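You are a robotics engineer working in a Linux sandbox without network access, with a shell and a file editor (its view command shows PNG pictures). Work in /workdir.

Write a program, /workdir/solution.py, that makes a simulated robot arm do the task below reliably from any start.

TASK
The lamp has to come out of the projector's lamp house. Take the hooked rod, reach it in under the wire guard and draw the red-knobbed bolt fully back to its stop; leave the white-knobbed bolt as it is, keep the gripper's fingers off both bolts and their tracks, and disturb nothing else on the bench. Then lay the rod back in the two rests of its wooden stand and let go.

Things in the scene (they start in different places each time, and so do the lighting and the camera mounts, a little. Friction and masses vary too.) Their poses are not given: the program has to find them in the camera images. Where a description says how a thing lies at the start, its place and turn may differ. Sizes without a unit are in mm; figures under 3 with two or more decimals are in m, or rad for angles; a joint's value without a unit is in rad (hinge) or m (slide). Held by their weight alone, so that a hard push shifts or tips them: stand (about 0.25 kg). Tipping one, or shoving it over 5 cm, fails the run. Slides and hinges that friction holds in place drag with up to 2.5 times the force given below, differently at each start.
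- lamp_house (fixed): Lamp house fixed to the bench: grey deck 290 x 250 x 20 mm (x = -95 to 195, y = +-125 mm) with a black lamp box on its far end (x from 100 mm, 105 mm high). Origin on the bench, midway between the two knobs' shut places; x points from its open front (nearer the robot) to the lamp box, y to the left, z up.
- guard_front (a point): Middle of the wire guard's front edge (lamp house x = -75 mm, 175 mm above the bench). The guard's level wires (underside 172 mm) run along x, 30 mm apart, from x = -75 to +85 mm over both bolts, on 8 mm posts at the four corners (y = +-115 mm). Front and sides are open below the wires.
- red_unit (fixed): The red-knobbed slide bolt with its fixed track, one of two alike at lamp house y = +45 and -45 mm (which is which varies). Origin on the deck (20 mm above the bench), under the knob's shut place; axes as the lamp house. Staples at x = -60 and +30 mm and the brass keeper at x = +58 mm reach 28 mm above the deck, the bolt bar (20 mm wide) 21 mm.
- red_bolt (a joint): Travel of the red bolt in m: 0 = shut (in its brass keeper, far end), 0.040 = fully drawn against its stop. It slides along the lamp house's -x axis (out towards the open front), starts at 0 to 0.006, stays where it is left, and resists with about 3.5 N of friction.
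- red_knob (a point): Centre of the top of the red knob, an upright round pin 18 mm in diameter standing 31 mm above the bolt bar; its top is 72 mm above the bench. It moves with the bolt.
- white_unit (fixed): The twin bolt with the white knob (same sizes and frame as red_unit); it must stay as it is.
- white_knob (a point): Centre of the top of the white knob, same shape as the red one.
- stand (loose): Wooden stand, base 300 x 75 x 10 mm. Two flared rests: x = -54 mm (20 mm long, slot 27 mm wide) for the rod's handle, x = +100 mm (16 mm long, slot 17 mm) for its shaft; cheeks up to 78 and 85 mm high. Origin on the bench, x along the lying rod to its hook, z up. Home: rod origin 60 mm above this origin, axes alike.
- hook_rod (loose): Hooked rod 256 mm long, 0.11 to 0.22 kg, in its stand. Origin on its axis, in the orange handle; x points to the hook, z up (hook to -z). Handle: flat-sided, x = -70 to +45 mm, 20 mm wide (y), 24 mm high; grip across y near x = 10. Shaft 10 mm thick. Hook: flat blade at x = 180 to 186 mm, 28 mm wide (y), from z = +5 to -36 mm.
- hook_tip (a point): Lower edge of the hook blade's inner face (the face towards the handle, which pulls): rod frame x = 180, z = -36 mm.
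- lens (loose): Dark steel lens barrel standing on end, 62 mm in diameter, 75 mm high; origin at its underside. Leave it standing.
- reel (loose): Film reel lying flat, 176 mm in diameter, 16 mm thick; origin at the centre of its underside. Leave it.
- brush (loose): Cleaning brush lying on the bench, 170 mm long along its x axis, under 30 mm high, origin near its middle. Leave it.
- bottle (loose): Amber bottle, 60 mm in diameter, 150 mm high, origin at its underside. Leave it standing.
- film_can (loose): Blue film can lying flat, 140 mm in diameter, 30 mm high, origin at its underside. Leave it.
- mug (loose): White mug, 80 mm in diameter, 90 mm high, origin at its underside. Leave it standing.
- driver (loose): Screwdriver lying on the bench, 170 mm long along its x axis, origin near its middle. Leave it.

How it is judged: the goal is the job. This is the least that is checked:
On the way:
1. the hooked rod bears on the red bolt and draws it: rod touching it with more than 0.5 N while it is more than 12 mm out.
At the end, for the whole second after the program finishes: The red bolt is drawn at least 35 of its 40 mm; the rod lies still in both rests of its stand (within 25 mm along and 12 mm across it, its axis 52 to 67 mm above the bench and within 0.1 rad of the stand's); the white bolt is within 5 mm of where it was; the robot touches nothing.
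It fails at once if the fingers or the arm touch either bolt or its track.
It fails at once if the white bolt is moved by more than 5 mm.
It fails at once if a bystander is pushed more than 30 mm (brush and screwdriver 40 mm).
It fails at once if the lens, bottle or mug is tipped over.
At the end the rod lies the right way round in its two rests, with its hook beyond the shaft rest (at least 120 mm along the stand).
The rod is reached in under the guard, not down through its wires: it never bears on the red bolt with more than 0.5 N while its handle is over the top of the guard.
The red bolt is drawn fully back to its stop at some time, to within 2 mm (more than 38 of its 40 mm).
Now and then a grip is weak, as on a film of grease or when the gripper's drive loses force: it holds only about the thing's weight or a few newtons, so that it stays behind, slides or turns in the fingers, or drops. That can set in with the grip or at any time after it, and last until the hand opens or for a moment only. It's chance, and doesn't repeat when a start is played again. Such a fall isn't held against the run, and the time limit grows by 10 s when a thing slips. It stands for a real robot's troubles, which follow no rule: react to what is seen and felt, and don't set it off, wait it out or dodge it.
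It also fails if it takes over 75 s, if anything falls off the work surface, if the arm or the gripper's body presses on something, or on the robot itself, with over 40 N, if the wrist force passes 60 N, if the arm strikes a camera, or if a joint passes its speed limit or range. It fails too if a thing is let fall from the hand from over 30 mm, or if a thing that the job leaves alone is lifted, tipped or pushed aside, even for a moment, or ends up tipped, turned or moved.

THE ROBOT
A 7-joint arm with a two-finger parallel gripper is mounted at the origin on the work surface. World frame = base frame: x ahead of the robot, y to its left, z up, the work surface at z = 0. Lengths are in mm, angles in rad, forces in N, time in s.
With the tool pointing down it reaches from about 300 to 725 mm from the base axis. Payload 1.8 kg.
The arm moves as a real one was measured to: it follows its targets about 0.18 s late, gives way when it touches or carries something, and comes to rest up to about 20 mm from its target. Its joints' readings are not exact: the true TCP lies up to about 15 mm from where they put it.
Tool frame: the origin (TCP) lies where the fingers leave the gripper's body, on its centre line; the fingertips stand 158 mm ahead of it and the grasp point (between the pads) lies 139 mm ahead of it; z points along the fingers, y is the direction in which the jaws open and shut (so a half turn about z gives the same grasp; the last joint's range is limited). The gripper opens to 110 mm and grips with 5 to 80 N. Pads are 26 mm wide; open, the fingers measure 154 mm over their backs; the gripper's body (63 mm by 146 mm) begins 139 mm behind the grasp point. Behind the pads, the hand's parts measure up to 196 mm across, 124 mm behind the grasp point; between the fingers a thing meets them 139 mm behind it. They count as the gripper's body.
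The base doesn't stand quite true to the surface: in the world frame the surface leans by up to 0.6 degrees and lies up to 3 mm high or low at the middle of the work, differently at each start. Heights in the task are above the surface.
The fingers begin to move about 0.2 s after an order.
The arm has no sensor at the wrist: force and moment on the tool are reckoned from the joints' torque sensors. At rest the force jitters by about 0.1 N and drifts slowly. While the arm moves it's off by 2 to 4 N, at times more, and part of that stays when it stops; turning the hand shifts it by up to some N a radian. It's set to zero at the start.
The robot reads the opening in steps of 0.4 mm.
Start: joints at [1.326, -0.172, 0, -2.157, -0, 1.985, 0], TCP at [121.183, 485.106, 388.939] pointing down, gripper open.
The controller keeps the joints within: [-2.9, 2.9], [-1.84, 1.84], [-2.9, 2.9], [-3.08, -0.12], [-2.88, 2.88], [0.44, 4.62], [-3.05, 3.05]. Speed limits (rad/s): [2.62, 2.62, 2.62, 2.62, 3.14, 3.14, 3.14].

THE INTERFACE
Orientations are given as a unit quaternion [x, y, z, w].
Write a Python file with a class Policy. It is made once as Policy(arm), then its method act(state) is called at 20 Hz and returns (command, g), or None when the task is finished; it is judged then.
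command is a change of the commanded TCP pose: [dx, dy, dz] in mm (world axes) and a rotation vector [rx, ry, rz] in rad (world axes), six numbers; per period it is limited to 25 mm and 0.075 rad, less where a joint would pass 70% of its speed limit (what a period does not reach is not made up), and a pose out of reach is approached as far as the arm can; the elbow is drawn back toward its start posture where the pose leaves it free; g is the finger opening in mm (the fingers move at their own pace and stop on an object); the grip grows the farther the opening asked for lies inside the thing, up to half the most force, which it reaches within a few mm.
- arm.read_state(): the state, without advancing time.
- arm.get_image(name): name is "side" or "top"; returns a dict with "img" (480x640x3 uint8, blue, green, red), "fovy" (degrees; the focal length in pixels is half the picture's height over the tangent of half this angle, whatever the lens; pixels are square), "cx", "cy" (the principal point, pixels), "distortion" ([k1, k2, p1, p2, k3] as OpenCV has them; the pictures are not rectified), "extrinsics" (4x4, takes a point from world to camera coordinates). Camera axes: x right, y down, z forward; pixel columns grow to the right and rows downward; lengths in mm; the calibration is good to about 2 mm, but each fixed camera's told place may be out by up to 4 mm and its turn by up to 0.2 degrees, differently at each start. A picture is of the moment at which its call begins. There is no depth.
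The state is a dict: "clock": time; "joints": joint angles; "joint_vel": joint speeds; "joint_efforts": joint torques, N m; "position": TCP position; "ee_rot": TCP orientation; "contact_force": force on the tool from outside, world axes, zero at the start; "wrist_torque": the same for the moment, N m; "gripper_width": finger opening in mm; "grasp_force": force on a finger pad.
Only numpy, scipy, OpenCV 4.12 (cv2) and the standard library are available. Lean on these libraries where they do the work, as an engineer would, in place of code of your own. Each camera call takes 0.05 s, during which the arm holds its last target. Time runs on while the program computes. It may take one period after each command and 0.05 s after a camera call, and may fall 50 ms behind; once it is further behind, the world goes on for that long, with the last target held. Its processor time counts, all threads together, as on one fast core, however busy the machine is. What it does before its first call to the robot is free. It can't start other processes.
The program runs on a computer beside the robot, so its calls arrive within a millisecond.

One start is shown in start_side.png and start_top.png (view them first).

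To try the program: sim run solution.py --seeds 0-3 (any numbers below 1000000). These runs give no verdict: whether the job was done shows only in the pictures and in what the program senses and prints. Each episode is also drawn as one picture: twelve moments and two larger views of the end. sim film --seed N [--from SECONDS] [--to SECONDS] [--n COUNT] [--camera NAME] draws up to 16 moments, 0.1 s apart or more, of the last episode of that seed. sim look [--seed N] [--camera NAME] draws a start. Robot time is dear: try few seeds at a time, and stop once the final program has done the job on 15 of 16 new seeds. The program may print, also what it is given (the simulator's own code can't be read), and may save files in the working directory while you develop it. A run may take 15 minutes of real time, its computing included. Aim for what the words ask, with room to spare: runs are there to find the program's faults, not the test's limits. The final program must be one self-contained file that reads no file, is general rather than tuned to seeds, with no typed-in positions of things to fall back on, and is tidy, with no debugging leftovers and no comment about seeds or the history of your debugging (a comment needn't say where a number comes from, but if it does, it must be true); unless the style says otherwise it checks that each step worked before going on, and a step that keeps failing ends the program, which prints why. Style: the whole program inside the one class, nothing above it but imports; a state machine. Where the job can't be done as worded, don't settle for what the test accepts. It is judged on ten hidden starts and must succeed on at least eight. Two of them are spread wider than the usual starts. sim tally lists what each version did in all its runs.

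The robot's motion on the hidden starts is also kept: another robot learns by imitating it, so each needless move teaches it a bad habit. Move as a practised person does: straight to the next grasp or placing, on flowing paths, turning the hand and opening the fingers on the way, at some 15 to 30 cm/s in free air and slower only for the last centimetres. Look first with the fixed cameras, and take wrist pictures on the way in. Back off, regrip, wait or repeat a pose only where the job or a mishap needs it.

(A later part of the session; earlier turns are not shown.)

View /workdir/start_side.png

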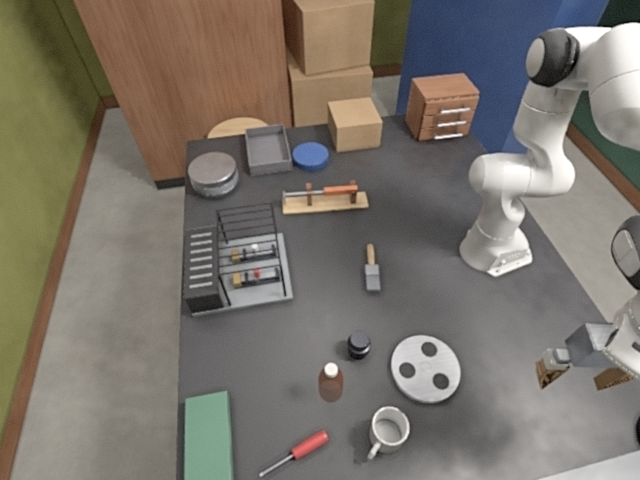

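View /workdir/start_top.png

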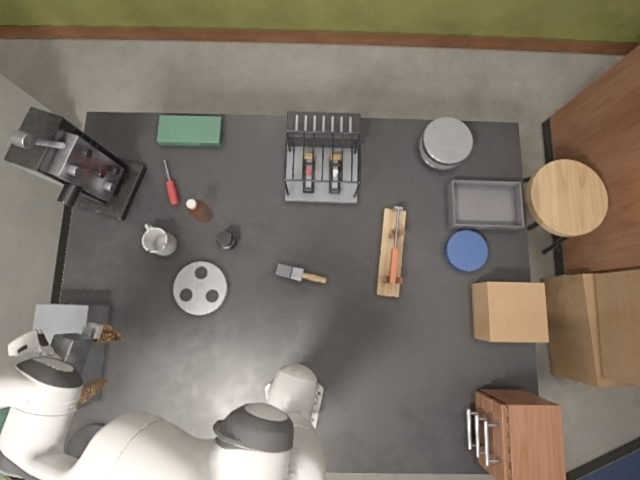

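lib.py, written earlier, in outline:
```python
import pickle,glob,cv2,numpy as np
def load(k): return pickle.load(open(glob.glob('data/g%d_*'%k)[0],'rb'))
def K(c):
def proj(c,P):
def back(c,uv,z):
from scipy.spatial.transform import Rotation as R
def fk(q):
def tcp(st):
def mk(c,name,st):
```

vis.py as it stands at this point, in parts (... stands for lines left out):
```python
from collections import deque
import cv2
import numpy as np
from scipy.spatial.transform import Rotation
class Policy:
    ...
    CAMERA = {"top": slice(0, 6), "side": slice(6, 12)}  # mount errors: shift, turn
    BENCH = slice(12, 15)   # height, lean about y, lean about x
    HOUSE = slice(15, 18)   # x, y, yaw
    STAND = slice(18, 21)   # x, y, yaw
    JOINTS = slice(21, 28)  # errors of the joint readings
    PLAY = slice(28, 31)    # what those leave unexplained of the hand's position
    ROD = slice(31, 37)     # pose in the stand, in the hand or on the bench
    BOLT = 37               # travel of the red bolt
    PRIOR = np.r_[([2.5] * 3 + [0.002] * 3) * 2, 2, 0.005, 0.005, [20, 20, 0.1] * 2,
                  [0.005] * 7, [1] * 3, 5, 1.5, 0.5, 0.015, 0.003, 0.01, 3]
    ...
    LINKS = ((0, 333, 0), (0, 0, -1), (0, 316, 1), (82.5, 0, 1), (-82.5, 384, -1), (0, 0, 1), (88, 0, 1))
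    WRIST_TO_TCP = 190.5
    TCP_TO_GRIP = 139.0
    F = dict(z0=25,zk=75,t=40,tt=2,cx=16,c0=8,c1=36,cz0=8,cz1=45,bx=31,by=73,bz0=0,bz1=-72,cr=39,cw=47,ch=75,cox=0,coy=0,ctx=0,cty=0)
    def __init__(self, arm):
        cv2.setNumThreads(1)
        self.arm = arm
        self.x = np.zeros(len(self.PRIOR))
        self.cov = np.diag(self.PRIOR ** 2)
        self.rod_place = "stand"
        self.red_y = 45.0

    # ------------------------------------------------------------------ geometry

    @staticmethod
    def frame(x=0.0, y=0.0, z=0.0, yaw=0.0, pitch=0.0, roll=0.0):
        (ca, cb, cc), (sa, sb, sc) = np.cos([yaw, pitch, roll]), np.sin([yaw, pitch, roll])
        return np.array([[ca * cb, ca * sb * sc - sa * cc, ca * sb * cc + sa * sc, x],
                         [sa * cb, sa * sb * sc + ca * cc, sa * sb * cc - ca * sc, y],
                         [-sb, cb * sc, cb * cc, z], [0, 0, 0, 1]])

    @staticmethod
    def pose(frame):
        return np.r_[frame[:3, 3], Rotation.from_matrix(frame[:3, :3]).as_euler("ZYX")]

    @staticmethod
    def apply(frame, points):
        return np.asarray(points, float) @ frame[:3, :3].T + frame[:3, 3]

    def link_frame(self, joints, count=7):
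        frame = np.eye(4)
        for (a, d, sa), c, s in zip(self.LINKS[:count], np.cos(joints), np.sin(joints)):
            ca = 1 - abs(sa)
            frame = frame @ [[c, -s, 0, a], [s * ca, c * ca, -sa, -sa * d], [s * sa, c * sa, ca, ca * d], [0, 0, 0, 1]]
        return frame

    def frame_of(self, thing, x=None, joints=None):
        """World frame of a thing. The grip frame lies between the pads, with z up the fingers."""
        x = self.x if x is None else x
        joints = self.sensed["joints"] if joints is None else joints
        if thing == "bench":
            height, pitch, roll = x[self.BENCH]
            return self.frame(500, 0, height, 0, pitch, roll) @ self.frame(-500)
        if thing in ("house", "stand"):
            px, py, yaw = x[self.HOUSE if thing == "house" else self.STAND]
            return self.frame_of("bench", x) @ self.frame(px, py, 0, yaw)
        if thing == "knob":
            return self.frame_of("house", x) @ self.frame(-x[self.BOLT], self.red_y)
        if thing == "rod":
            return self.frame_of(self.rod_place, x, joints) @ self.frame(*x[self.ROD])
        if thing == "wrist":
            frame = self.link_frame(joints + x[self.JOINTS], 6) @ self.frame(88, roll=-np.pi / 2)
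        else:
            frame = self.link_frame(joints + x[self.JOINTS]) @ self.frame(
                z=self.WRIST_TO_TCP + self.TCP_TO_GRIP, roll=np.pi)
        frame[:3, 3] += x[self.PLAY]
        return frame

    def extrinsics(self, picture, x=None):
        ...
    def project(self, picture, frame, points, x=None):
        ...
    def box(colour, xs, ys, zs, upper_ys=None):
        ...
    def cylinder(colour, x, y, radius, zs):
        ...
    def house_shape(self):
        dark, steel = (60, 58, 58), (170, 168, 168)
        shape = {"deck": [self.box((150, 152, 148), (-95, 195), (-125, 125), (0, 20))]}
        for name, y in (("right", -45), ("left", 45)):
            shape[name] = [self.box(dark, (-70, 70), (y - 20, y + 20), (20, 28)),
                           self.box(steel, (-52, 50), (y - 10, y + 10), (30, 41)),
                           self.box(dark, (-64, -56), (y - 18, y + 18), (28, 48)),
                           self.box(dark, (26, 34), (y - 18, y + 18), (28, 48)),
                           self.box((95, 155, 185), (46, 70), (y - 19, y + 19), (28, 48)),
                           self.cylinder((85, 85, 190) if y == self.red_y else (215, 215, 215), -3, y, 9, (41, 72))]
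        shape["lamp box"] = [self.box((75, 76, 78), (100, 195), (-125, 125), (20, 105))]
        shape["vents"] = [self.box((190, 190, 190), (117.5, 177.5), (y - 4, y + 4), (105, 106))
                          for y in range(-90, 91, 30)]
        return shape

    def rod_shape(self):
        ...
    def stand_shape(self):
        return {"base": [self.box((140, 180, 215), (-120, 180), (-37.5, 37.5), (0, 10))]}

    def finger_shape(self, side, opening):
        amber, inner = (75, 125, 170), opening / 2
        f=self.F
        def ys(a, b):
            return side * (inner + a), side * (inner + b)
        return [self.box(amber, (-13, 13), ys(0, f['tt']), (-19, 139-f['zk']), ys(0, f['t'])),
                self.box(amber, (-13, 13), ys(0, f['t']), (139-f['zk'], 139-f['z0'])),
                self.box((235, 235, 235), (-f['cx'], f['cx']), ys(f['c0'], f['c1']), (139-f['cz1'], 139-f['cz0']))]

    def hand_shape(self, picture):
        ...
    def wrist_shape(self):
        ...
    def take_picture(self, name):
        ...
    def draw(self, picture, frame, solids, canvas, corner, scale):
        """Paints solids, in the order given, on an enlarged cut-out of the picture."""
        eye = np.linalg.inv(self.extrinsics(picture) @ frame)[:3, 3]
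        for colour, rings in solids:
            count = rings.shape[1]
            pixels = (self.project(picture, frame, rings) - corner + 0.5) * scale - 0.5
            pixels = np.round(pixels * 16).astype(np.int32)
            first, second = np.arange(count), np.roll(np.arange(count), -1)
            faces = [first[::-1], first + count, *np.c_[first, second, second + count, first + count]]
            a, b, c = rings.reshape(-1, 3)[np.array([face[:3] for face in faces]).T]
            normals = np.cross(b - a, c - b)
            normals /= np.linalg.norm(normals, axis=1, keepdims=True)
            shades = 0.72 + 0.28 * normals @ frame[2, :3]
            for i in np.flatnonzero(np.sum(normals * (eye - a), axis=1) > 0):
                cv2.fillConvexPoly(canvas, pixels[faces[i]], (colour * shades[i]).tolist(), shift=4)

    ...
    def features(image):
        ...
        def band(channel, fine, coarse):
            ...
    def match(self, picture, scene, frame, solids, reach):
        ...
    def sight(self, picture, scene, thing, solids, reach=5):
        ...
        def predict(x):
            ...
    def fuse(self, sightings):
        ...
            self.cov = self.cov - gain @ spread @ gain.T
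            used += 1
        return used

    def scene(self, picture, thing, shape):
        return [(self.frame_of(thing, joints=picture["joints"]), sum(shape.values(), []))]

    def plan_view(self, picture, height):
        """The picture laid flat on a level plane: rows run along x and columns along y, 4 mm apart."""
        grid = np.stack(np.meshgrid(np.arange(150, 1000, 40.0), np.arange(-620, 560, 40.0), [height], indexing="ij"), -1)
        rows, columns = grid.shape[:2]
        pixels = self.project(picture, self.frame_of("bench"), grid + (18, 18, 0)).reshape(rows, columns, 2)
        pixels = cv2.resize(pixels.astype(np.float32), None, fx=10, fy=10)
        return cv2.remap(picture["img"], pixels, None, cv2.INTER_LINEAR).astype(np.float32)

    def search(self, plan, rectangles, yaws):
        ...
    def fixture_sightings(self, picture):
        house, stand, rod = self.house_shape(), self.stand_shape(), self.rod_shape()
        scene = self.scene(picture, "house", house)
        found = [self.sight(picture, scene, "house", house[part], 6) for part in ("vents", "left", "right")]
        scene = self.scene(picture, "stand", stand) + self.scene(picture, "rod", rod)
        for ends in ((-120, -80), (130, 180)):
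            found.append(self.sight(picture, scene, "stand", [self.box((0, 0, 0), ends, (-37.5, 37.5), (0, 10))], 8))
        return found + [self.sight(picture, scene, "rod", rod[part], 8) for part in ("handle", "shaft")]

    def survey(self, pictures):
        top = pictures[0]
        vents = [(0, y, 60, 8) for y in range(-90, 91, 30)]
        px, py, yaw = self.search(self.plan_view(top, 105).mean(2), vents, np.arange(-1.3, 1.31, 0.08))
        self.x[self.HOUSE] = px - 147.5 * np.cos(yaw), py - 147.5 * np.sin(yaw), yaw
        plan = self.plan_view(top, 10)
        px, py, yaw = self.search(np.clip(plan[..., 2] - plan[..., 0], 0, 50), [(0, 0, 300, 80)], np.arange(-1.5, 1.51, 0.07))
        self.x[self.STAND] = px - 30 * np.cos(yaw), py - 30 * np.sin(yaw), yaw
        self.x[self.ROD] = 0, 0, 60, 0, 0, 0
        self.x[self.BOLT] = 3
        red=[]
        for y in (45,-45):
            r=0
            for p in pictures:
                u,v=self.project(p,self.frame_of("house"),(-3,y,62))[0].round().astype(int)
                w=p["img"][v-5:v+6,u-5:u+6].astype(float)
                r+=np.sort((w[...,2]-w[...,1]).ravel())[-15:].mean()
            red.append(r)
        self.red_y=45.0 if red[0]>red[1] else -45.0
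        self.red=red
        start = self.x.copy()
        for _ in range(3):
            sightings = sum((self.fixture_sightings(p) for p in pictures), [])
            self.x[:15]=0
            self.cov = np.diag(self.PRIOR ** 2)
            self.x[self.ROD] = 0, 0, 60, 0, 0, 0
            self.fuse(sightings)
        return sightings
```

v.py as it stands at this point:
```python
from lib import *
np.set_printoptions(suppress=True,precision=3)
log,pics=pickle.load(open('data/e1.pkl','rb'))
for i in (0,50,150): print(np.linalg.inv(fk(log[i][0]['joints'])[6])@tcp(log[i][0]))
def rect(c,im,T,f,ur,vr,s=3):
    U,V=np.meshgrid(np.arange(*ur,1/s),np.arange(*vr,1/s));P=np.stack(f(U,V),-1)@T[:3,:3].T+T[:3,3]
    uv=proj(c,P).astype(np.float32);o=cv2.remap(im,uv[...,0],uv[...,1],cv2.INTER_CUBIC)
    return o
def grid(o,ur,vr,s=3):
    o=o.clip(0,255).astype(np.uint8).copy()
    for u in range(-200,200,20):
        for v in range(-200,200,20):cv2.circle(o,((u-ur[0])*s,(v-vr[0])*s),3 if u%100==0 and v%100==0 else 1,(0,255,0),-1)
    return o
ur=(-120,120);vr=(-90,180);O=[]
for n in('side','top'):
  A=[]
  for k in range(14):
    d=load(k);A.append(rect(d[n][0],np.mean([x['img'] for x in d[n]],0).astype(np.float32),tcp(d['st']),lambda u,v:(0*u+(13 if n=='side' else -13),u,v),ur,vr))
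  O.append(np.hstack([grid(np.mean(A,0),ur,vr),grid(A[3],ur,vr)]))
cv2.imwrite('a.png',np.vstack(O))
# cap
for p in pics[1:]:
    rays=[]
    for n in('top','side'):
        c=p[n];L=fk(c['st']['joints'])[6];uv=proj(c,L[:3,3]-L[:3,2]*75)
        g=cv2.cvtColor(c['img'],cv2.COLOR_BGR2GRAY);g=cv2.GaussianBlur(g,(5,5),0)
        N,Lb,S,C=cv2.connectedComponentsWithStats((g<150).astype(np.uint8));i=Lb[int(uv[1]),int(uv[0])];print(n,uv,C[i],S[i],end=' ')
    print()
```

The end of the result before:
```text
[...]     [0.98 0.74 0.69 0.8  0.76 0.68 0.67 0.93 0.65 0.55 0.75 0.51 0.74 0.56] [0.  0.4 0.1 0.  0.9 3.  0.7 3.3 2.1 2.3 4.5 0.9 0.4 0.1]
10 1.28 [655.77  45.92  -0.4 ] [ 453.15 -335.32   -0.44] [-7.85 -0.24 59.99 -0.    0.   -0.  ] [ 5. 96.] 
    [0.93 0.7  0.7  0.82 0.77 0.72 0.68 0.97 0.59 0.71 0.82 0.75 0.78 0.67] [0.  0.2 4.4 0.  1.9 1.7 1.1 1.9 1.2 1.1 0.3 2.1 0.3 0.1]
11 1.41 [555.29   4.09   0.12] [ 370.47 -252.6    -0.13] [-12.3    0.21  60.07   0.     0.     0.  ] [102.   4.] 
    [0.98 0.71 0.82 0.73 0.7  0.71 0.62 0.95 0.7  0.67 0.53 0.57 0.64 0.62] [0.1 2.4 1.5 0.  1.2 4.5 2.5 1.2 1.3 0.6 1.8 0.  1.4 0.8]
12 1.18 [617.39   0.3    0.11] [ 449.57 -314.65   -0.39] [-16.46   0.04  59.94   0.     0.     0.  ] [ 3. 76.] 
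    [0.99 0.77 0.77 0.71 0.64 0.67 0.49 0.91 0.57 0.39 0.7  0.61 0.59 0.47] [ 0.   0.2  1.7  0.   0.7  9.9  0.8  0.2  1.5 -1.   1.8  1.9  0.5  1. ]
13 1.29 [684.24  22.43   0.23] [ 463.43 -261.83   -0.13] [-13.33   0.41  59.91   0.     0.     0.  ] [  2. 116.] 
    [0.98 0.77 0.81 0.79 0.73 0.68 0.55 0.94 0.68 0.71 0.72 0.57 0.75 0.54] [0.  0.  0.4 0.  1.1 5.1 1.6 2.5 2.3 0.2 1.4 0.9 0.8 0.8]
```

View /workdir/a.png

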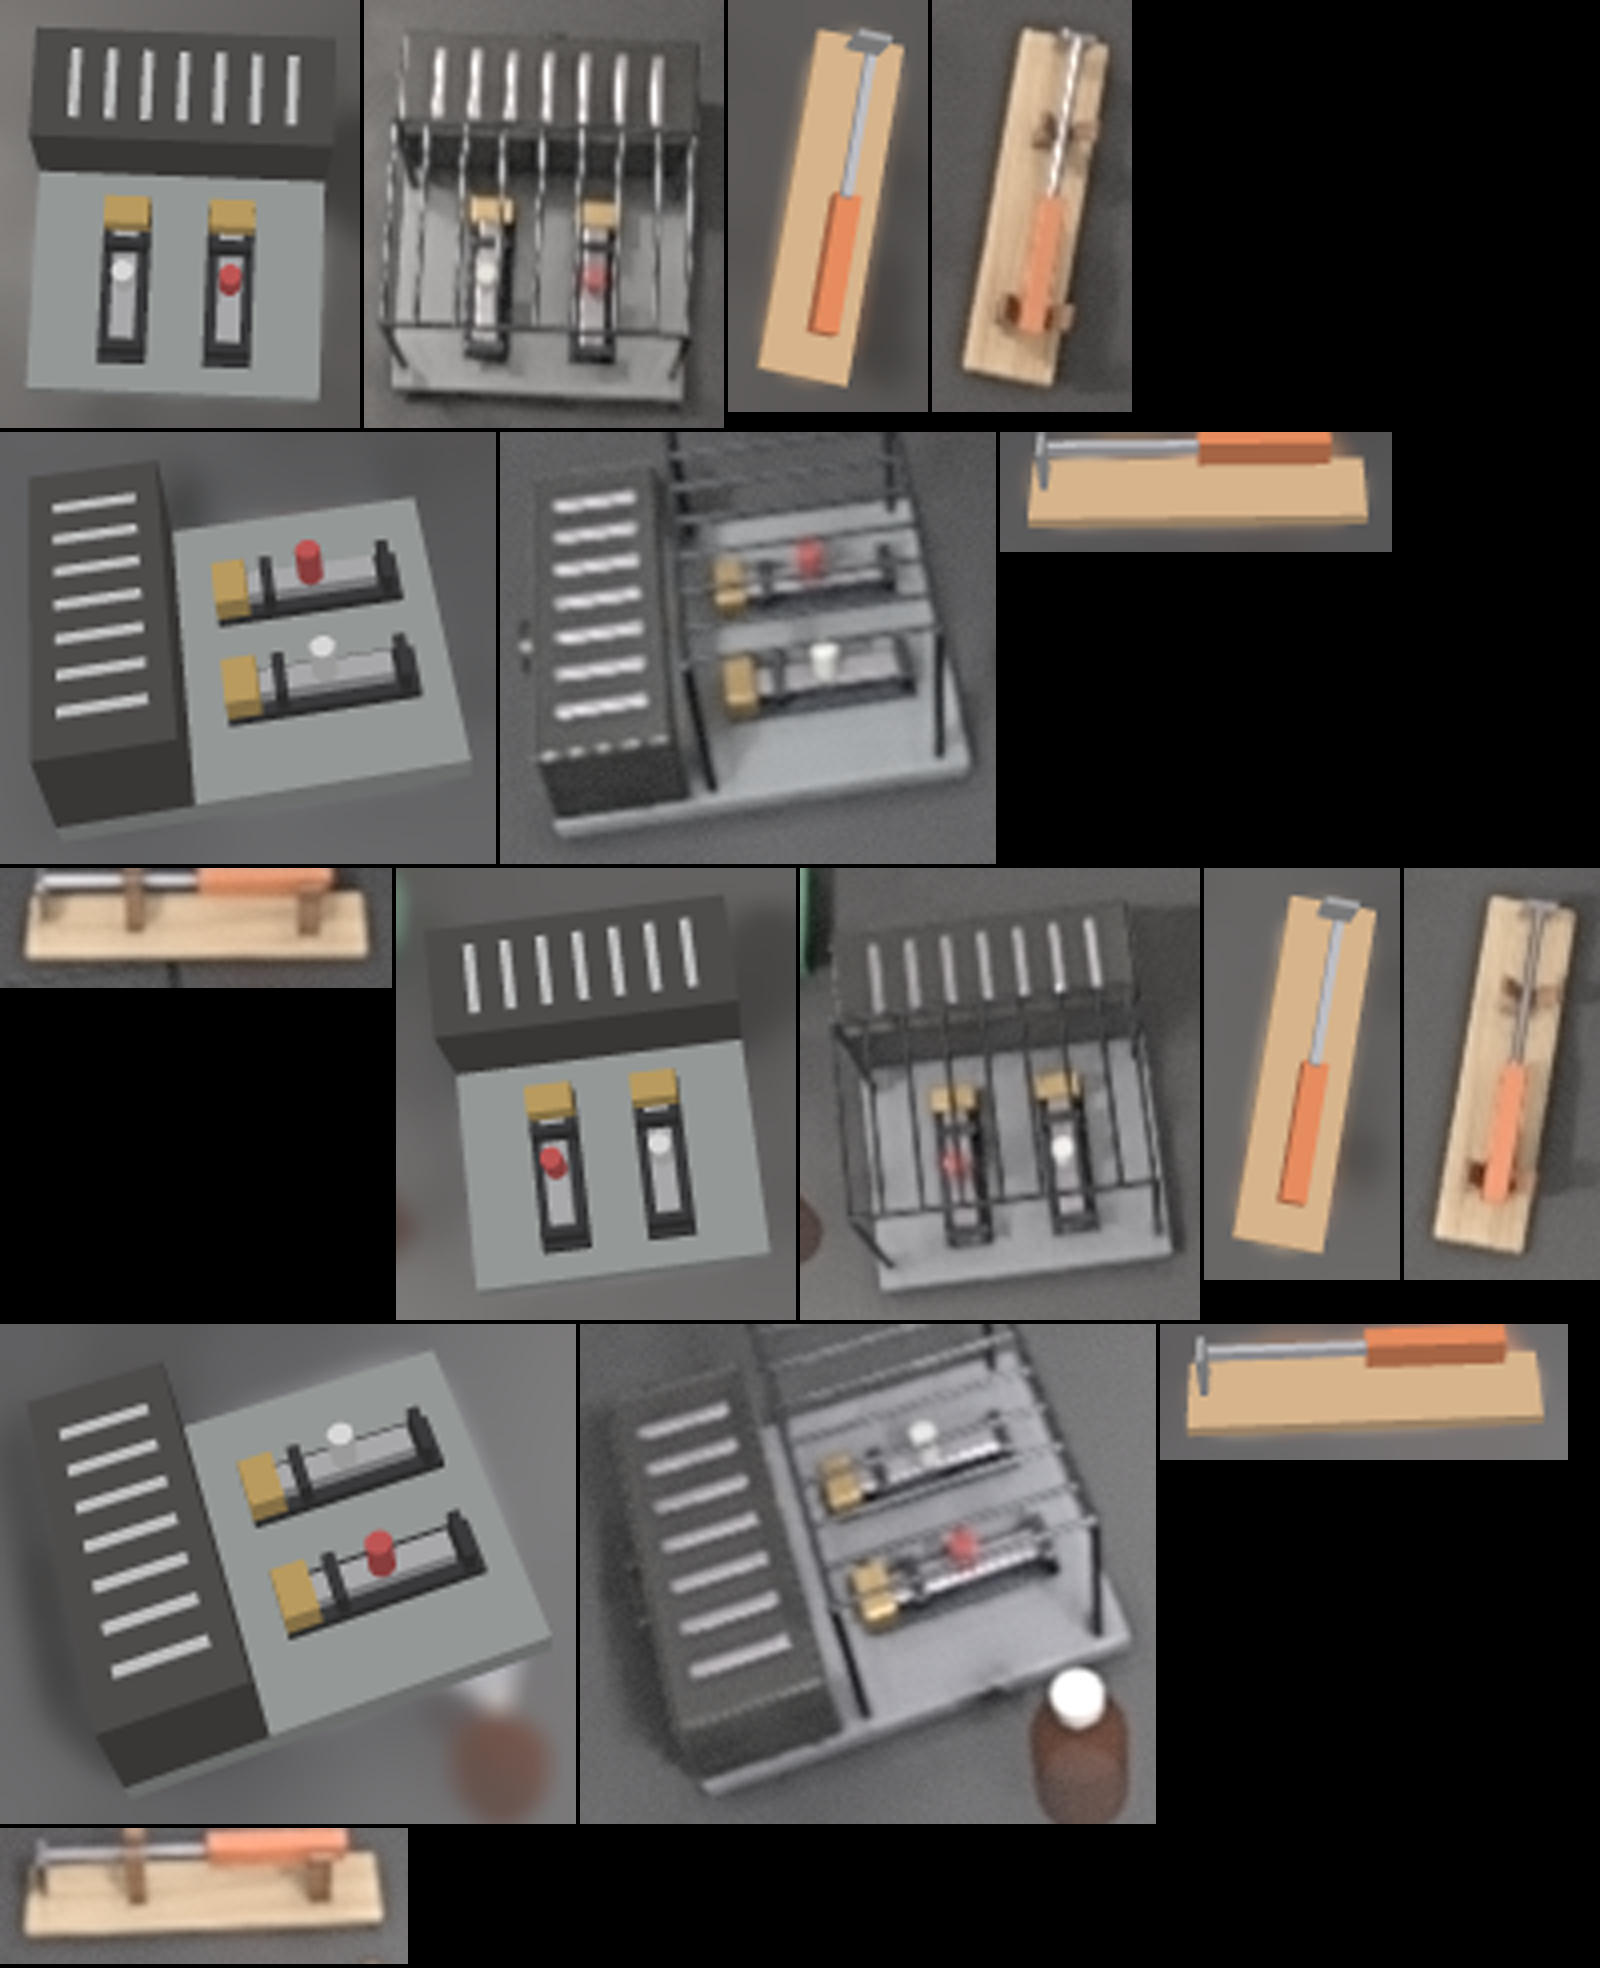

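```bash
cd /workdir; python3 - <<'E'
s=open('vis.py').read()
s=s.replace("0.72 + 0.28 * normals","0.82 + 0.18 * normals")
s=s.replace('''        return {"base": [self.box((140, 180, 215), (-120, 180), (-37.5, 37.5), (0, 10))]}
''','''        f=self.F
        shape = {"base": [self.box((140, 180, 215), (f['b0'], f['b0']+300), (-37.5, 37.5), (0, 10))]}
        for name, side in (("right cheeks", -1), ("left cheeks", 1)):
            shape[name] = []
            for xs, slot, top, k in (((-64, -44), 13.5, 78,'1'), ((92, 108), 8.5, 85,'2')):
                ys = side * np.array([slot, slot + f['th'+k]])
                shape[name] += [self.box((65, 95, 140), xs, ys, (10, f['zk'+k])),
                                self.box((80, 115, 165), xs, ys, (f['zk'+k], top), list(ys + side * f['fl'+k]))]
        return shape
''')
s=s.replace("F = dict(","F = dict(b0=-105,th1=7,th2=7,zk1=60,zk2=62,fl1=10,fl2=14,v0=117.5,v1=177.5,k0=46,k1=70,kw=19,t0=-70,t1=70,tw=20,tz=28,")
s=s.replace("(117.5, 177.5)","(f['v0'], f['v1'])").replace("(46, 70), (y - 19, y + 19)","(f['k0'], f['k1']), (y - f['kw'], y + f['kw'])").replace("(-70, 70), (y - 20, y + 20), (20, 28)","(f['t0'], f['t1']), (y - f['tw'], y + f['tw']), (20, f['tz'])").replace("        dark, steel =","        f=self.F\n        dark, steel =")
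s=s.replace('''        scene = self.scene(picture, "stand", stand) + self.scene(picture, "rod", rod)
        for ends in ((-120, -80), (130, 180)):''','''        scene = self.stand_scene(picture)
        for ends in ((-105, -70), (140, 195)):''').replace("px - 30 * np.cos(yaw), py - 30 *","px - 45 * np.cos(yaw), py - 45 *")
s=s.replace('''    def plan_view''','''    def stand_scene(self, picture):
        stand, frame = self.stand_shape(), self.frame_of("stand")
        return ([(frame, stand["base"] + stand["right cheeks"])] + self.scene(picture, "rod", self.rod_shape())
                + [(frame, stand["left cheeks"])])

    def plan_view''')
# faster drawing
a=s.index("        for colour, rings in solids:\n            count");b=s.index("    @staticmethod\n    def features")
s=s[:a]+'''        corners = np.concatenate([rings.reshape(-1, 3) for _, rings in solids])
        pixels = (self.project(picture, frame, corners) - corner + 0.5) * scale - 0.5
        pixels = np.round(pixels * 16).astype(np.int32)
        faces, colours, start = [], [], 0
        for colour, rings in solids:
            count = rings.shape[1]
            lower = list(range(start, start + count))
            faces += [lower[::-1], [i + count for i in lower]]
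            faces += [[i, j, j + count, i + count] for i, j in zip(lower, lower[1:] + lower[:1])]
            colours += [colour] * (count + 2)
            start += 2 * count
        a, b, c = corners[np.array([face[:3] for face in faces]).T]
        normals = np.cross(b - a, c - b)
        normals /= np.linalg.norm(normals, axis=1, keepdims=True)
        colours = np.array(colours) * (0.82 + 0.18 * normals @ frame[2, :3])[:, None]
        for i in np.flatnonzero(np.sum(normals * (eye - a), axis=1) > 0):
            cv2.fillConvexPoly(canvas, pixels[faces[i]], colours[i].tolist(), shift=4)

'''+s[b:]
open('vis.py','w').write(s)
E
cat > fit.py <<'E'
from lib import *
import vis,sys,cProfile
F=vis.Policy.F
def descend(keys,f):
    best=f();print(best)
    for step in (3,1.5,1.5,.7):
        for k in keys:
            for sg in(1,-1):
                moved=False
                while True:
                    F[k]+=sg*step;v=f()
                    if v>best+1e-4:best=v;moved=True
                    else:F[k]-=sg*step;break
                if moved:break
    print(best,{k:round(F[k],1) for k in keys})
D=[]
for k in range(14):
    d=load(k);P=vis.Policy(None);P.sensed=d['st'];pics=[mk(d[n][0],n,d['st']) for n in('top','side')];P.survey(pics);D.append((P,pics))
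def stand():
    o=[]
    for P,pics in D:
        for p in pics:
            sc=P.stand_scene(p);o.append(P.match(p,sc,sc[0][0],sc[0][1]+sc[2][1],4)[0])
    return np.mean(o)
def house():
    o=[]
    for P,pics in D:
        for p in pics:
            sc=P.scene(p,'house',P.house_shape());o.append(P.match(p,sc,*sc[0],3)[0])
    return np.mean(o)
log,E=pickle.load(open('data/e1.pkl','rb'));P3=D[3][0]
EP=[mk(e[n],n,e[n]['st']) for e in E[1:5] for n in('top','side')]
def hand():
    o=[]
    for P,p in [(P,pics[1]) for P,pics in D[:6]]+[(P3,p) for p in EP[1::2]]*2:
        h=P.hand_shape(p);sc=P.scene(p,'grip',h);o.append(P.match(p,sc,sc[0][0],h['finger'],9)[0])
    return np.mean(o)
def cap():
    o=[]
    for p in EP:
        h=P3.wrist_shape();sc=P3.scene(p,'wrist',h);o.append(P3.match(p,sc,sc[0][0],h['cap'],9)[0])
    return np.mean(o)
w=sys.argv[1]
if w=='s':descend('b0 th1 th2 zk1 zk2 fl1 fl2'.split(),stand);print([P.x[P.ROD][0].round(1) for P,_ in D])
if w=='h':descend('v0 v1 k0 k1 kw t0 t1 tw tz'.split(),house)
if w=='f':descend('z0 zk t tt cx c0 c1 cz0 cz1 bx by bz0'.split(),hand)
if w=='c':
    descend('cr cw ctx cty'.split(),cap)
    ims=[]
    for p in EP:
        h=P3.wrist_shape();sc=P3.scene(p,'wrist',h);print(P3.match(p,sc,sc[0][0],h['cap'],9)[:2]);ims+=P3.dbg[:2]
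        if p['name']=='side':
            h=P3.hand_shape(p);sc=P3.scene(p,'grip',h);print('f',P3.match(p,sc,sc[0][0],h['finger'],9)[:2]);ims+=P3.dbg[:2]
    cv2.imwrite('a.png',tile(ims,5))
E
for w in s h f c; do python3 fit.py $w > fit_$w.txt 2>&1 & done; wait; tail -n 20 fit_*.txt
```

View /workdir/a.png

```text
==> fit_c.txt <==
0.3792166352647545
0.8038452665734417 {'cr': 33.0, 'cw': 38.7, 'ctx': 4.8, 'cty': 21.6}
(np.float64(0.8337175712983783), array([-0.2 , -0.01]))
(np.float64(0.6611404346123746), array([-0.5 ,  2.04]))
f (np.float64(0.5506743542560484), array([3.21, 1.12]))
(np.float64(0.8425234918640856), array([-0.17, -0.39]))
(np.float64(0.8347874696915997), array([-0.79,  0.19]))
f (np.float64(0.5465265944835612), array([0.11, 0.93]))
(np.float64(0.8359898022226738), array([-0.08, -0.2 ]))
(np.float64(0.8385676856183397), array([-0.61,  0.21]))
f (np.float64(0.5457612490836999), array([-0.05,  1.13]))
(np.float64(0.8090228174015964), array([ 0.24, -0.07]))
(np.float64(0.7750128598784857), array([-0.68,  1.09]))
f (np.float64(0.6594715057027072), array([2.02, 0.81]))

==> fit_f.txt <==
0.494363390318815
0.5893412923762096 {'z0': 22.0, 'zk': 84.7, 't': 33.2, 'tt': -1.0, 'cx': 13.7, 'c0': 8.7, 'c1': 37.5, 'cz0': 2.7, 'cz1': 45.0, 'bx': 23.5, 'by': 73.7, 'bz0': 2.2}

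==> fit_h.txt <==
0.675318215191947
0.6861319267212913 {'v0': 116.0, 'v1': 177.5, 'k0': 49.0, 'k1': 67.7, 'kw': 16.8, 't0': -68.5, 't1': 67.0, 'tw': 20.0, 'tz': 28.0}

==> fit_s.txt <==
0.6848698391625341
0.6942972766549659 {'b0': -105.7, 'th1': 4.0, 'th2': 4.0, 'zk1': 69.0, 'zk2': 72.5, 'fl1': 10.0, 'fl2': 12.5}
[np.float64(0.8), np.float64(-1.2), np.float64(-3.1), np.float64(-3.0), np.float64(2.7), np.float64(-3.8), np.float64(-0.4), np.float64(5.6), np.float64(2.0), np.float64(4.0), np.float64(6.1), np.float64(0.3), np.float64(-2.7), np.float64(0.4)]
```

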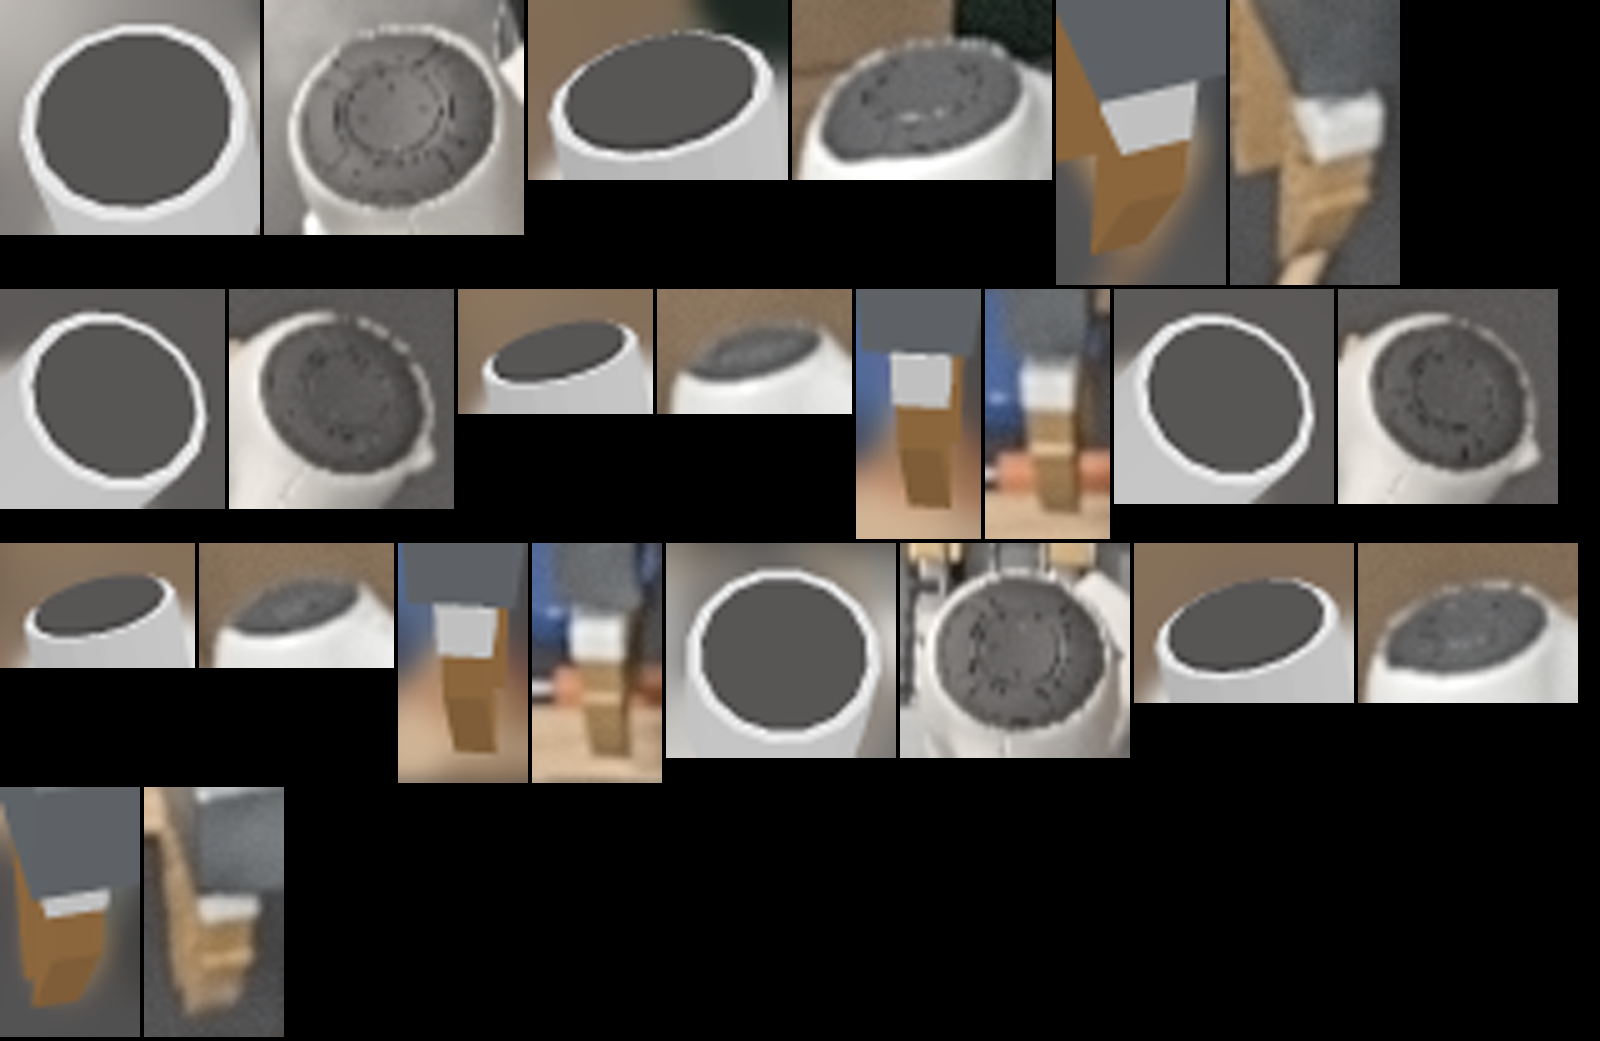

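```bash
cd /workdir; cat > idn.py <<'E'
from lib import *
log,E=pickle.load(open('data/e1.pkl','rb'))
t=np.array([l[0]['clock'] for l in log]);P=np.array([l[1] for l in log]);Q=R.from_quat([l[2] for l in log])
from scipy.spatial.transform import Slerp
sl=Slerp(t,Q)
def jac(q,p):
    F=fk(q);return np.array([np.r_[np.cross(f[:3,2],p-f[:3,3]),f[:3,2]*300] for f in F]).T
for lag in (.15,.17,.19,.21,.23):
  A=[];B=[]
  for i,l in enumerate(log):
    st=l[0];tt=np.clip(t[i]-lag-np.array([-.04,0,.04]),t[0],t[-1])
    p=np.array([np.interp(tt,t,P[:,k]).mean() for k in range(3)])
    e=np.r_[p-st['position'],300*(sl(tt[1])*R.from_quat(st['ee_rot']).inv()).as_rotvec()]
    if np.linalg.norm(st['joint_vel'])<.05:continue
    J=jac(st['joints'],st['position']);A.append(np.c_[J*np.tanh(st['joint_vel']/.015),J*st['joint_vel'],np.eye(6)]);B.append(e)
  A=np.vstack(A);B=np.hstack(B);h=np.linalg.lstsq(A,B,rcond=None)[0]
  print(lag,B.std(),(A@h-B).std(),h[:7]*1000,h[7:14]*1000,h[14:])
print(np.array([l[0]['joint_vel'] for l in log[100:240:4]])*100)
E
python3 idn.py
```

```text
0.15 7.890590312830697 2.3681924873205786 [ 1.97  4.58  4.54  4.6   6.34 16.55 18.05] [ 53.89 158.54  82.99 160.44  72.47 106.82  52.14] [-1.14 -1.14  2.86  1.81 -2.22 -1.76]
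0.17 6.619265096324452 2.30871391882593 [ 1.8   4.28  4.34  4.45  6.26 16.98 17.5 ] [ 36.64 140.87  62.   141.38  52.86  84.39  35.  ] [-1.09 -1.    2.83  1.82 -2.21 -1.66]
0.19 5.470478262790855 2.2699617755179857 [ 1.63  3.99  4.13  4.3   6.17 17.38 16.93] [ 19.13 123.1   41.41 122.23  33.59  62.    17.96] [-1.06 -0.86  2.79  1.82 -2.2  -1.57]
0.21 4.537025647518404 2.250753324405857 [ 1.51  3.72  3.88  4.16  6.06 17.71 16.46] [  0.55 104.92  22.27 102.75  15.24  39.65   0.74] [-1.03 -0.79  2.76  1.82 -2.2  -1.52]
0.23 3.9776921236570844 2.2451025506710067 [ 1.47  3.47  3.62  4.03  5.97 17.96 16.06] [-19.25  86.41   4.69  82.98  -2.35  17.49 -16.52] [-1.03 -0.79  2.74  1.8  -2.2  -1.51]
[[-31.5   29.69 -11.83   7.94  11.17  20.5  -23.4 ]
 [-28.48  32.35  -4.24  17.62  14.77  12.13 -20.21]
 [-21.03  26.42   0.19  16.66  11.29   6.63 -13.16]
 [-14.93  12.83   7.48   8.74   3.99   1.02  -4.31]
 [-12.     0.48  14.45   1.06   0.84  -0.02  -0.15]
 [-12.2    0.05  12.57   0.38   0.12  -0.02  -0.17]
 [-11.66   0.02  11.45   0.08   0.03  -0.09   0.15]
 [-10.72   0.04  10.78  -0.11   0.22   0.01   0.07]
 [ -3.97   0.09   4.07   0.09   0.09  -0.06  -0.06]
 [ -8.83   3.53   8.81  -0.04   1.59   4.22  -0.06]
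 [ -8.81  12.13   8.69  -1.     2.79  13.06  -1.69]
 [ -8.39  11.44   8.04  -3.23   1.66  12.44  -1.27]
 [ -7.61   2.92   7.66  -0.14   0.07   1.7    0.05]
 [ -6.93   0.08   6.88   0.06  -0.08   0.33   0.01]
 [ -6.51   0.11   6.44  -0.09  -0.12   0.12   0.01]
 [ -5.91   0.07   6.09  -0.14  -0.06   0.02   0.11]
 [ -5.62   0.03   5.5   -0.1   -0.01  -0.04   0.12]
 [ -2.59  -0.07   5.53  -0.06  -0.01  -0.1   -0.09]
 [ -0.22  -4.7   17.1   -7.22   0.1   -0.13   0.04]
 [  7.03 -20.73  22.98 -20.59  -0.05   0.21  -0.1 ]
 [ 18.46 -29.12  22.89 -25.44   0.07  -0.05   8.44]
 [ 22.27 -26.75  22.98 -22.29   2.32  -0.2   12.68]
 [ 21.44 -19.68  18.64 -15.08   4.64  -0.22  10.43]
 [ 16.36 -11.53  11.27  -7.26   3.16  -3.     7.26]
 [  7.47  -4.47   0.84  -2.54  -0.03  -1.02   2.14]
 [ -0.25  -0.02  -0.13  -0.36   0.08   0.     0.02]
 [ -0.11  -0.01  -0.18  -0.15  -0.01  -0.06  -0.11]
 [  1.7    0.08  -2.11  -0.12   0.1    0.     0.14]
 [  2.45   0.03  -2.5   -0.01  -0.03  -0.15  -0.05]
 [  1.09  -0.09  -0.81  -0.03   0.12  -0.02  -0.09]
 [  2.16  -0.23  -1.57   0.12   0.12  -0.05   0.02]
 [  2.22  -0.13  -1.36  -0.1    0.17  -0.09   0.85]
 [  1.93  -0.08  -1.84   0.12  -0.15   0.01   0.19]
 [  1.63  -0.1   -1.88  -0.09   0.06  -0.13  -0.  ]
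 [  1.82   0.11  -1.74  -0.01   0.07  -0.15   0.39]]
```

```bash
cd /workdir; python3 - <<'E'
s=open('vis.py').read()
import re
s=re.sub(r"    F = dict\(.*\n","    F = dict(b0=-105,th1=5,th2=5,zk1=67,zk2=70,fl1=10,fl2=13,v0=117.5,v1=177.5,k0=48,k1=68,kw=17,t0=-68,t1=68,tw=20,tz=28,z0=22,zk=80,t=36,tt=1,cx=14,c0=8,c1=37,cz0=4,cz1=45,bx=26,by=73,bz0=0,bz1=-72,cr=33,cw=39,ch=74,cox=0,coy=0,ctx=0,cty=21)\n",s)
s=s.replace("(75, 125, 170)","(90, 140, 180)")
s=s.replace('''        self.red_y = 45.0
''','''        self.red_y = 45.0
        self.sensed = None
        self.opening = 110.0
        self.moves = []
        self.trail = deque(maxlen=20)
        self.commanded = None
        self.trim = np.zeros(6)
        self.misreading = np.zeros(6)
        self.slack = np.zeros(7)
        self.trimming = True
        self.routine = self.run()
''')
s=s.replace('''    F = dict''','''    STICKING = np.array([2, 4, 3, 4, 6, 16, 16]) * 1e-3  # how far each joint trails its target, rad
    EXTRA_LAG = np.array([0, 0.09, 0, 0.09, 0, 0.03, 0])  # beyond LAG, s
    LAG = 0.19
    PITCH=0.1
    GRIP=(10,0,3)

    F = dict''')
s=s.replace('''    def link_frame(self, joints, count=7):
        frame = np.eye(4)
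        for (a, d, sa), c, s in zip(self.LINKS[:count], np.cos(joints), np.sin(joints)):
            ca = 1 - abs(sa)
            frame = frame @ [[c, -s, 0, a], [s * ca, c * ca, -sa, -sa * d], [s * sa, c * sa, ca, ca * d], [0, 0, 0, 1]]
        return frame
''','''    def link_frames(self, joints):
        frames = [np.eye(4)]
        for (a, d, sa), c, s in zip(self.LINKS, np.cos(joints), np.sin(joints)):
            ca = 1 - abs(sa)
            frames.append(frames[-1] @ [[c, -s, 0, a], [s * ca, c * ca, -sa, -sa * d],
                                        [s * sa, c * sa, ca, ca * d], [0, 0, 0, 1]])
        return frames[1:]
''').replace("self.link_frame(joints + x[self.JOINTS], 6)","self.link_frames(joints + x[self.JOINTS])[5]").replace("self.link_frame(joints + x[self.JOINTS])","self.link_frames(joints + x[self.JOINTS])[6]")
s+='''
    def look_at_arm(self, name):
        picture = self.take_picture(name)
        self.cov[self.PLAY, self.PLAY] += 0.3 ** 2 * np.eye(3)
        wrist = self.wrist_shape()
        sightings = [self.sight(picture, self.scene(picture, "wrist", wrist), "wrist", wrist["cap"], 10)]
        if name == "side":
            hand, rod = self.hand_shape(picture), self.rod_shape()
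            scene = self.scene(picture, "grip", hand)
            if self.rod_place == "grip":
                grip = scene[0][0]
                scene = [(grip, hand["far finger"])] + self.scene(picture, "rod", rod) + [(grip, hand["finger"] + hand["body"])]
                self.cov[self.ROD, self.ROD] += np.diag([0.5, 0, 0.5, 0, 0.005, 0]) ** 2
                sightings += [self.sight(picture, scene, "rod", rod[part]) for part in rod]
            sightings.append(self.sight(picture, scene, "grip", hand["finger"], 7))
        self.fuse(sightings)
        return sightings

    # ------------------------------------------------------------------ motion

    def act(self, state):
        self.sensed = state
        if self.commanded is None:
            self.commanded = state["position"].copy(), Rotation.from_quat(state["ee_rot"])
            self.origin = self.goal = self.pose(self.frame_of("grip"))
        if next(self.routine, "finished") == "finished":
            return None
        return self.servo(), self.opening

    def reference(self, time):
        """The planned grip pose: the sum of overlapping smooth moves."""
        def ramp_area(elapsed, ramp):
            u = min(max(elapsed / ramp, 0), 1)
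            return ramp * (u ** 3 - u ** 4 / 2) + max(elapsed - ramp, 0)
        return self.origin + sum(change * (ramp_area(time - start, ramp) - ramp_area(time - start - cruise, ramp)) / cruise
                                 for start, cruise, ramp, change in self.moves)

    def servo(self):
        """One period's command: the plan, corrected for misread joints, sticking and sag."""
        now, joints = self.arm.read_state()["clock"], self.sensed["joints"]
        links = self.link_frames(joints)
        read = links[6] @ self.frame(z=self.WRIST_TO_TCP + self.TCP_TO_GRIP, roll=np.pi)
        self.misreading += 0.25 * (self.pose(read) - self.pose(self.frame_of("grip")) - self.misreading)
        self.error = self.reference(self.sensed["clock"] - self.LAG) + self.misreading - self.pose(read)
        if self.trimming:
            limit = np.array([25, 25, 25, 0.06, 0.06, 0.06])
            self.trim = np.clip(self.trim + 0.13 * self.error, -limit, limit)
        planned = self.reference(now + 0.025)
        target = self.frame(*(planned + self.misreading + self.trim + 0.2 * self.error)) @ self.frame(z=self.TCP_TO_GRIP, roll=np.pi)

        ahead, here = self.frame(*self.reference(now + 0.075)), self.frame(*planned)
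        step = np.r_[self.apply(ahead - here, (0, 0, self.TCP_TO_GRIP)),
                     Rotation.from_matrix(ahead[:3, :3] @ here[:3, :3].T).as_rotvec()]
        axes, pivots = np.array([link[:3, 2] for link in links]), np.array([link[:3, 3] for link in links])
        jacobian = np.c_[np.cross(axes, self.sensed["position"] - pivots), axes].T
        joint_step = np.linalg.pinv(jacobian) @ step
        self.slack += (self.STICKING * np.sign(joint_step) - self.slack) * np.minimum(abs(joint_step) / 0.002, 0.5)
        lead = jacobian @ (self.slack + self.EXTRA_LAG * joint_step / 0.05)

        position, rotation = self.commanded
        shift = target[:3, 3] + lead[:3] - position
        turn = (Rotation.from_rotvec(lead[3:]) * Rotation.from_matrix(target[:3, :3]) * rotation.inv()).as_rotvec()
        scale = 1 / max(1, np.linalg.norm(shift) / 24, np.linalg.norm(turn) / 0.07)
        self.commanded = position + scale * shift, Rotation.from_rotvec(scale * turn) * rotation
        return np.r_[shift, turn] * scale

    def move(self, frame, speed, ramp=0.4, early=0.0, looks=()):
        """Adds a move of the grip frame and waits until `early` seconds before its end."""
        goal = self.pose(frame)
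        change, self.goal = goal - self.goal, goal
        cruise = max(np.linalg.norm(change[:3]) / speed, np.abs(change[3:]).max() / 0.9, 0.1)
        start = self.arm.read_state()["clock"]
        self.moves.append((start, cruise, ramp, change))
        tick = 0
        while self.sensed["clock"] < start + cruise + ramp - early:
            if looks and tick % 4 == 1:
                self.look_at_arm(looks[tick // 4 % len(looks)])
            tick += 1
            yield

    def wait(self, seconds, until=lambda: False):
        end = self.sensed["clock"] + seconds
        while self.sensed["clock"] < end and not until():
            yield

    def settle(self, tolerance=1.5):
        yield from self.wait(self.LAG)
        yield from self.wait(0.8, lambda: np.linalg.norm(self.error[:3]) < tolerance)

    def grip_for(self, rod_frame):
        return rod_frame @ np.linalg.inv(self.frame(*self.x[self.ROD]))

    def hook_at(self, x, y, z, yaw=0.0, pitch=PITCH):
        return self.grip_for(self.frame_of("house") @ self.frame(x, y, z, yaw, pitch) @ self.frame(-180, 0, 36))

    def run(self):
        self.survey([self.take_picture("top"), self.take_picture("side")])
        yield
        both=("side","top")
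        self.opening = 56
        grasp = lambda up: self.frame(z=up) @ self.frame_of("rod") @ self.frame(*self.GRIP)
        over = self.pose(grasp(175))
        via = (self.goal + over) / 2
        via[:2] *= 420 / np.linalg.norm(via[:2])
        self.mark('reach')
        yield from self.move(self.frame(*via), 280, 0.6, 0.6)
        yield from self.move(self.frame(*over), 280, 0.6, 0.6, both)
        self.mark('down')
        yield from self.move(grasp(40), 170, 0.6, 0.5, both)
        yield from self.move(grasp(0), 80)
        yield from self.settle()
        self.mark('close')
        self.look_at_arm("side");yield
        self.trimming = False
        self.opening = 0
        yield from self.wait(0.8)
        self.mark('closed')
        rel = self.pose(np.linalg.inv(self.frame_of("grip")) @ self.frame_of("rod"))
        print('rel',rel.round(3))
        self.x[self.ROD] = rel * [1, 0, 1, 0, 1, 0]
        self.rod_place = "grip"
        self.cov[self.ROD, :] = self.cov[:, self.ROD] = 0
        self.cov[self.ROD, self.ROD] = np.diag([2, 0.3, 2, 0.003, 0.012, 0.003]) ** 2
        self.trimming = True
        home=lambda up,pitch=0:self.grip_for(self.frame_of("stand") @ self.frame(0,0,60+up,0,pitch))
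        yield from self.move(home(85,0.05), 170, 0.4, 0.3, ("side",))
        self.mark('carry')
        hook = self.pose(np.linalg.inv(self.frame_of("house")) @ self.frame(*self.goal) @ self.frame(*self.x[self.ROD]) @ self.frame(180, 0, -36))
        via=(-120,min(hook[1]/2,-170),105,hook[3]/2)
        if hook[0]>-120: yield from self.move(self.hook_at(*via), 220, 0.4, 0.4, ("side",))
        yield from self.move(self.hook_at(-115,self.red_y,98), 220, 0.4, 0.3, both)
        self.mark('in')
        yield from self.move(self.hook_at(20,self.red_y,90), 140, 0.4, 0.1, both)
        yield from self.move(self.hook_at(20,self.red_y,56), 80, 0.3,0,("side",))
        yield from self.settle()
        self.mark('pull')
        yield from self.move(self.hook_at(-36,self.red_y,56), 50, 0.3)
        yield from self.wait(0.6,lambda:np.linalg.norm(self.sensed["contact_force"])>20)
        self.mark('pulled')
        self.look_at_arm("side");yield
        yield from self.move(self.hook_at(-22,self.red_y,58), 60, 0.3,0.1)
        yield from self.move(self.hook_at(-22,self.red_y,95), 100, 0.3,0.1)
        self.mark('out')
        yield from self.move(self.hook_at(-115,self.red_y,100), 180, 0.4,0.3,("side",))
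        if hook[0]>-120: yield from self.move(self.hook_at(*via), 220, 0.4, 0.4, both)
        yield from self.move(home(85,0.05), 220, 0.4, 0.3, both)
        self.mark('lay')
        yield from self.move(home(25), 120, 0.4, 0.3, both)
        yield from self.move(home(0), 50, 0.3)
        yield from self.settle()
        self.mark('open')
        self.trimming=False
        self.opening=56
        yield from self.wait(0.5)
        self.rod_place="stand";self.x[self.ROD]=0,0,60,0,0,0
        self.trimming=True
        yield from self.move(self.frame(z=90)@self.frame(*self.goal), 180)
        self.look_at_arm("side")
        self.mark('end')

    def mark(self,n): pass
'''
open('solution.py','w').write(s)
E
cat > devtail.py <<'E'

import pickle, glob, time, os
np.set_printoptions(suppress=True, precision=2, linewidth=200)
Base = Policy
class Policy(Base):
    def __init__(s, arm):
        super().__init__(arm); s.L=[]; s.PICS=[]; s.M=[]; s.FU=[]
    def take_picture(s, name):
        p = super().take_picture(name); s.PICS.append(dict(p, t=s.sensed['clock'], x=s.x.copy(), place=s.rod_place, st=s.sensed)); return p
    def fuse(s, S):
        n = super().fuse(S); s.FU.append((s.sensed['clock'], [(round(float(a['score']),2), a.get('shift'), round(float(a.get('chi',-1)),1)) for a in S])); return n
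    def mark(s, n):
        s.M.append((s.sensed['clock'], n)); print(round(s.sensed['clock'],2), n, 'rod', s.x[s.ROD][:3], s.x[s.ROD][3:]*100, 'F', s.sensed['contact_force'], 'w', round(s.sensed['gripper_width'],1), round(s.sensed['grasp_force'],1))
    def act(s, st):
        t=time.process_time()
        try: r = super().act(st)
        except Exception:
            import traceback; print(traceback.format_exc()); r=None
        s.L.append(dict(st=st, err=getattr(s,'error',np.zeros(6)).copy(), trim=s.trim.copy(), mis=s.misreading.copy(), x=s.x.copy(), place=s.rod_place, cmd=None if r is None else r[0], cpu=time.process_time()-t))
        if r is None:
            k=len(glob.glob('/workdir/runs/*.pkl')); f='/workdir/runs/r%d.pkl'%k
            while os.path.exists(f): k+=1; f='/workdir/runs/r%d.pkl'%k
            pickle.dump(dict(L=s.L,P=s.PICS,M=s.M,FU=s.FU,red_y=s.red_y),open(f,'wb')); print('saved',f)
        return r
E
mkdir -p runs; cat solution.py devtail.py > dev.py; sim run dev.py --seeds 3
```

```text
seed 3: ran (22.97 s, 0.62 s of it while the program computed)
  peaks (forces smoothed over 0.04 s; joint_speed as a share of its limit): {'wrist_N': 9.52, 'joint_speed': 0.27}
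  printed:
    0.64 reach rod [-3.23  0.45 59.85] [-0.02 -0.02  0.  ] F [-0.26 -0.06  0.1 ] w 110.4 0.0
    4.04 down rod [-3.15  0.6  59.77] [-0.01 -0.    0.  ] F [-0.71 -5.08 -2.19] w 55.9 0.0
    6.79 close rod [-3.07  0.59 59.76] [ 0. -0.  0.] F [-0.11 -1.58  0.25] w 55.9 0.0
    7.69 closed rod [-3.08  0.58 59.76] [ 0. -0.  0.] F [-0.85 -2.44  2.02] w 17.8 39.9
    rel [-11.13  -0.01  -0.63  -0.01   0.    -0.01]
    8.34 carry rod [-11.93   0.02  -1.53] [-0.04 -1.04 -0.  ] F [-0.43 -3.95 -2.43] w 17.8 40.0
    9.94 in rod [-12.04   0.01  -0.27] [-0.02 -0.7  -0.  ] F [ 0.21 -1.94 -1.5 ] w 17.8 40.0
    12.19 pull rod [-12.24  -0.02  -0.09] [-0.04 -0.57 -0.  ] F [ 0.25 -2.57 -3.44] w 17.8 40.0
    14.24 pulled rod [-12.24  -0.02  -0.09] [-0.04 -0.57 -0.  ] F [ 8.09 -3.42 -3.21] w 17.8 40.0
    15.39 out rod [-11.69  -0.02   0.13] [-0.05 -1.66 -0.  ] F [ 0.77 -3.69 -3.14] w 17.8 40.0
    17.64 lay rod [-11.85  -0.02   0.06] [-0.05 -1.79 -0.  ] F [ 0.54 -2.97 -3.47] w 17.8 40.0
    20.09 open rod [-12.4   -0.04  -0.51] [-0.05 -2.   -0.  ] F [-0.21 -2.63 -0.57] w 17.8 40.0
    21.49 end rod [-0.03 -0.   59.99] [0.   0.08 0.  ] F [-0.03 -2.36 -0.87] w 55.9 0.0
    saved /workdir/runs/r0.pkl
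seed 3 drawn, picture: /workdir/pics/film_16_3.png
1 run
```

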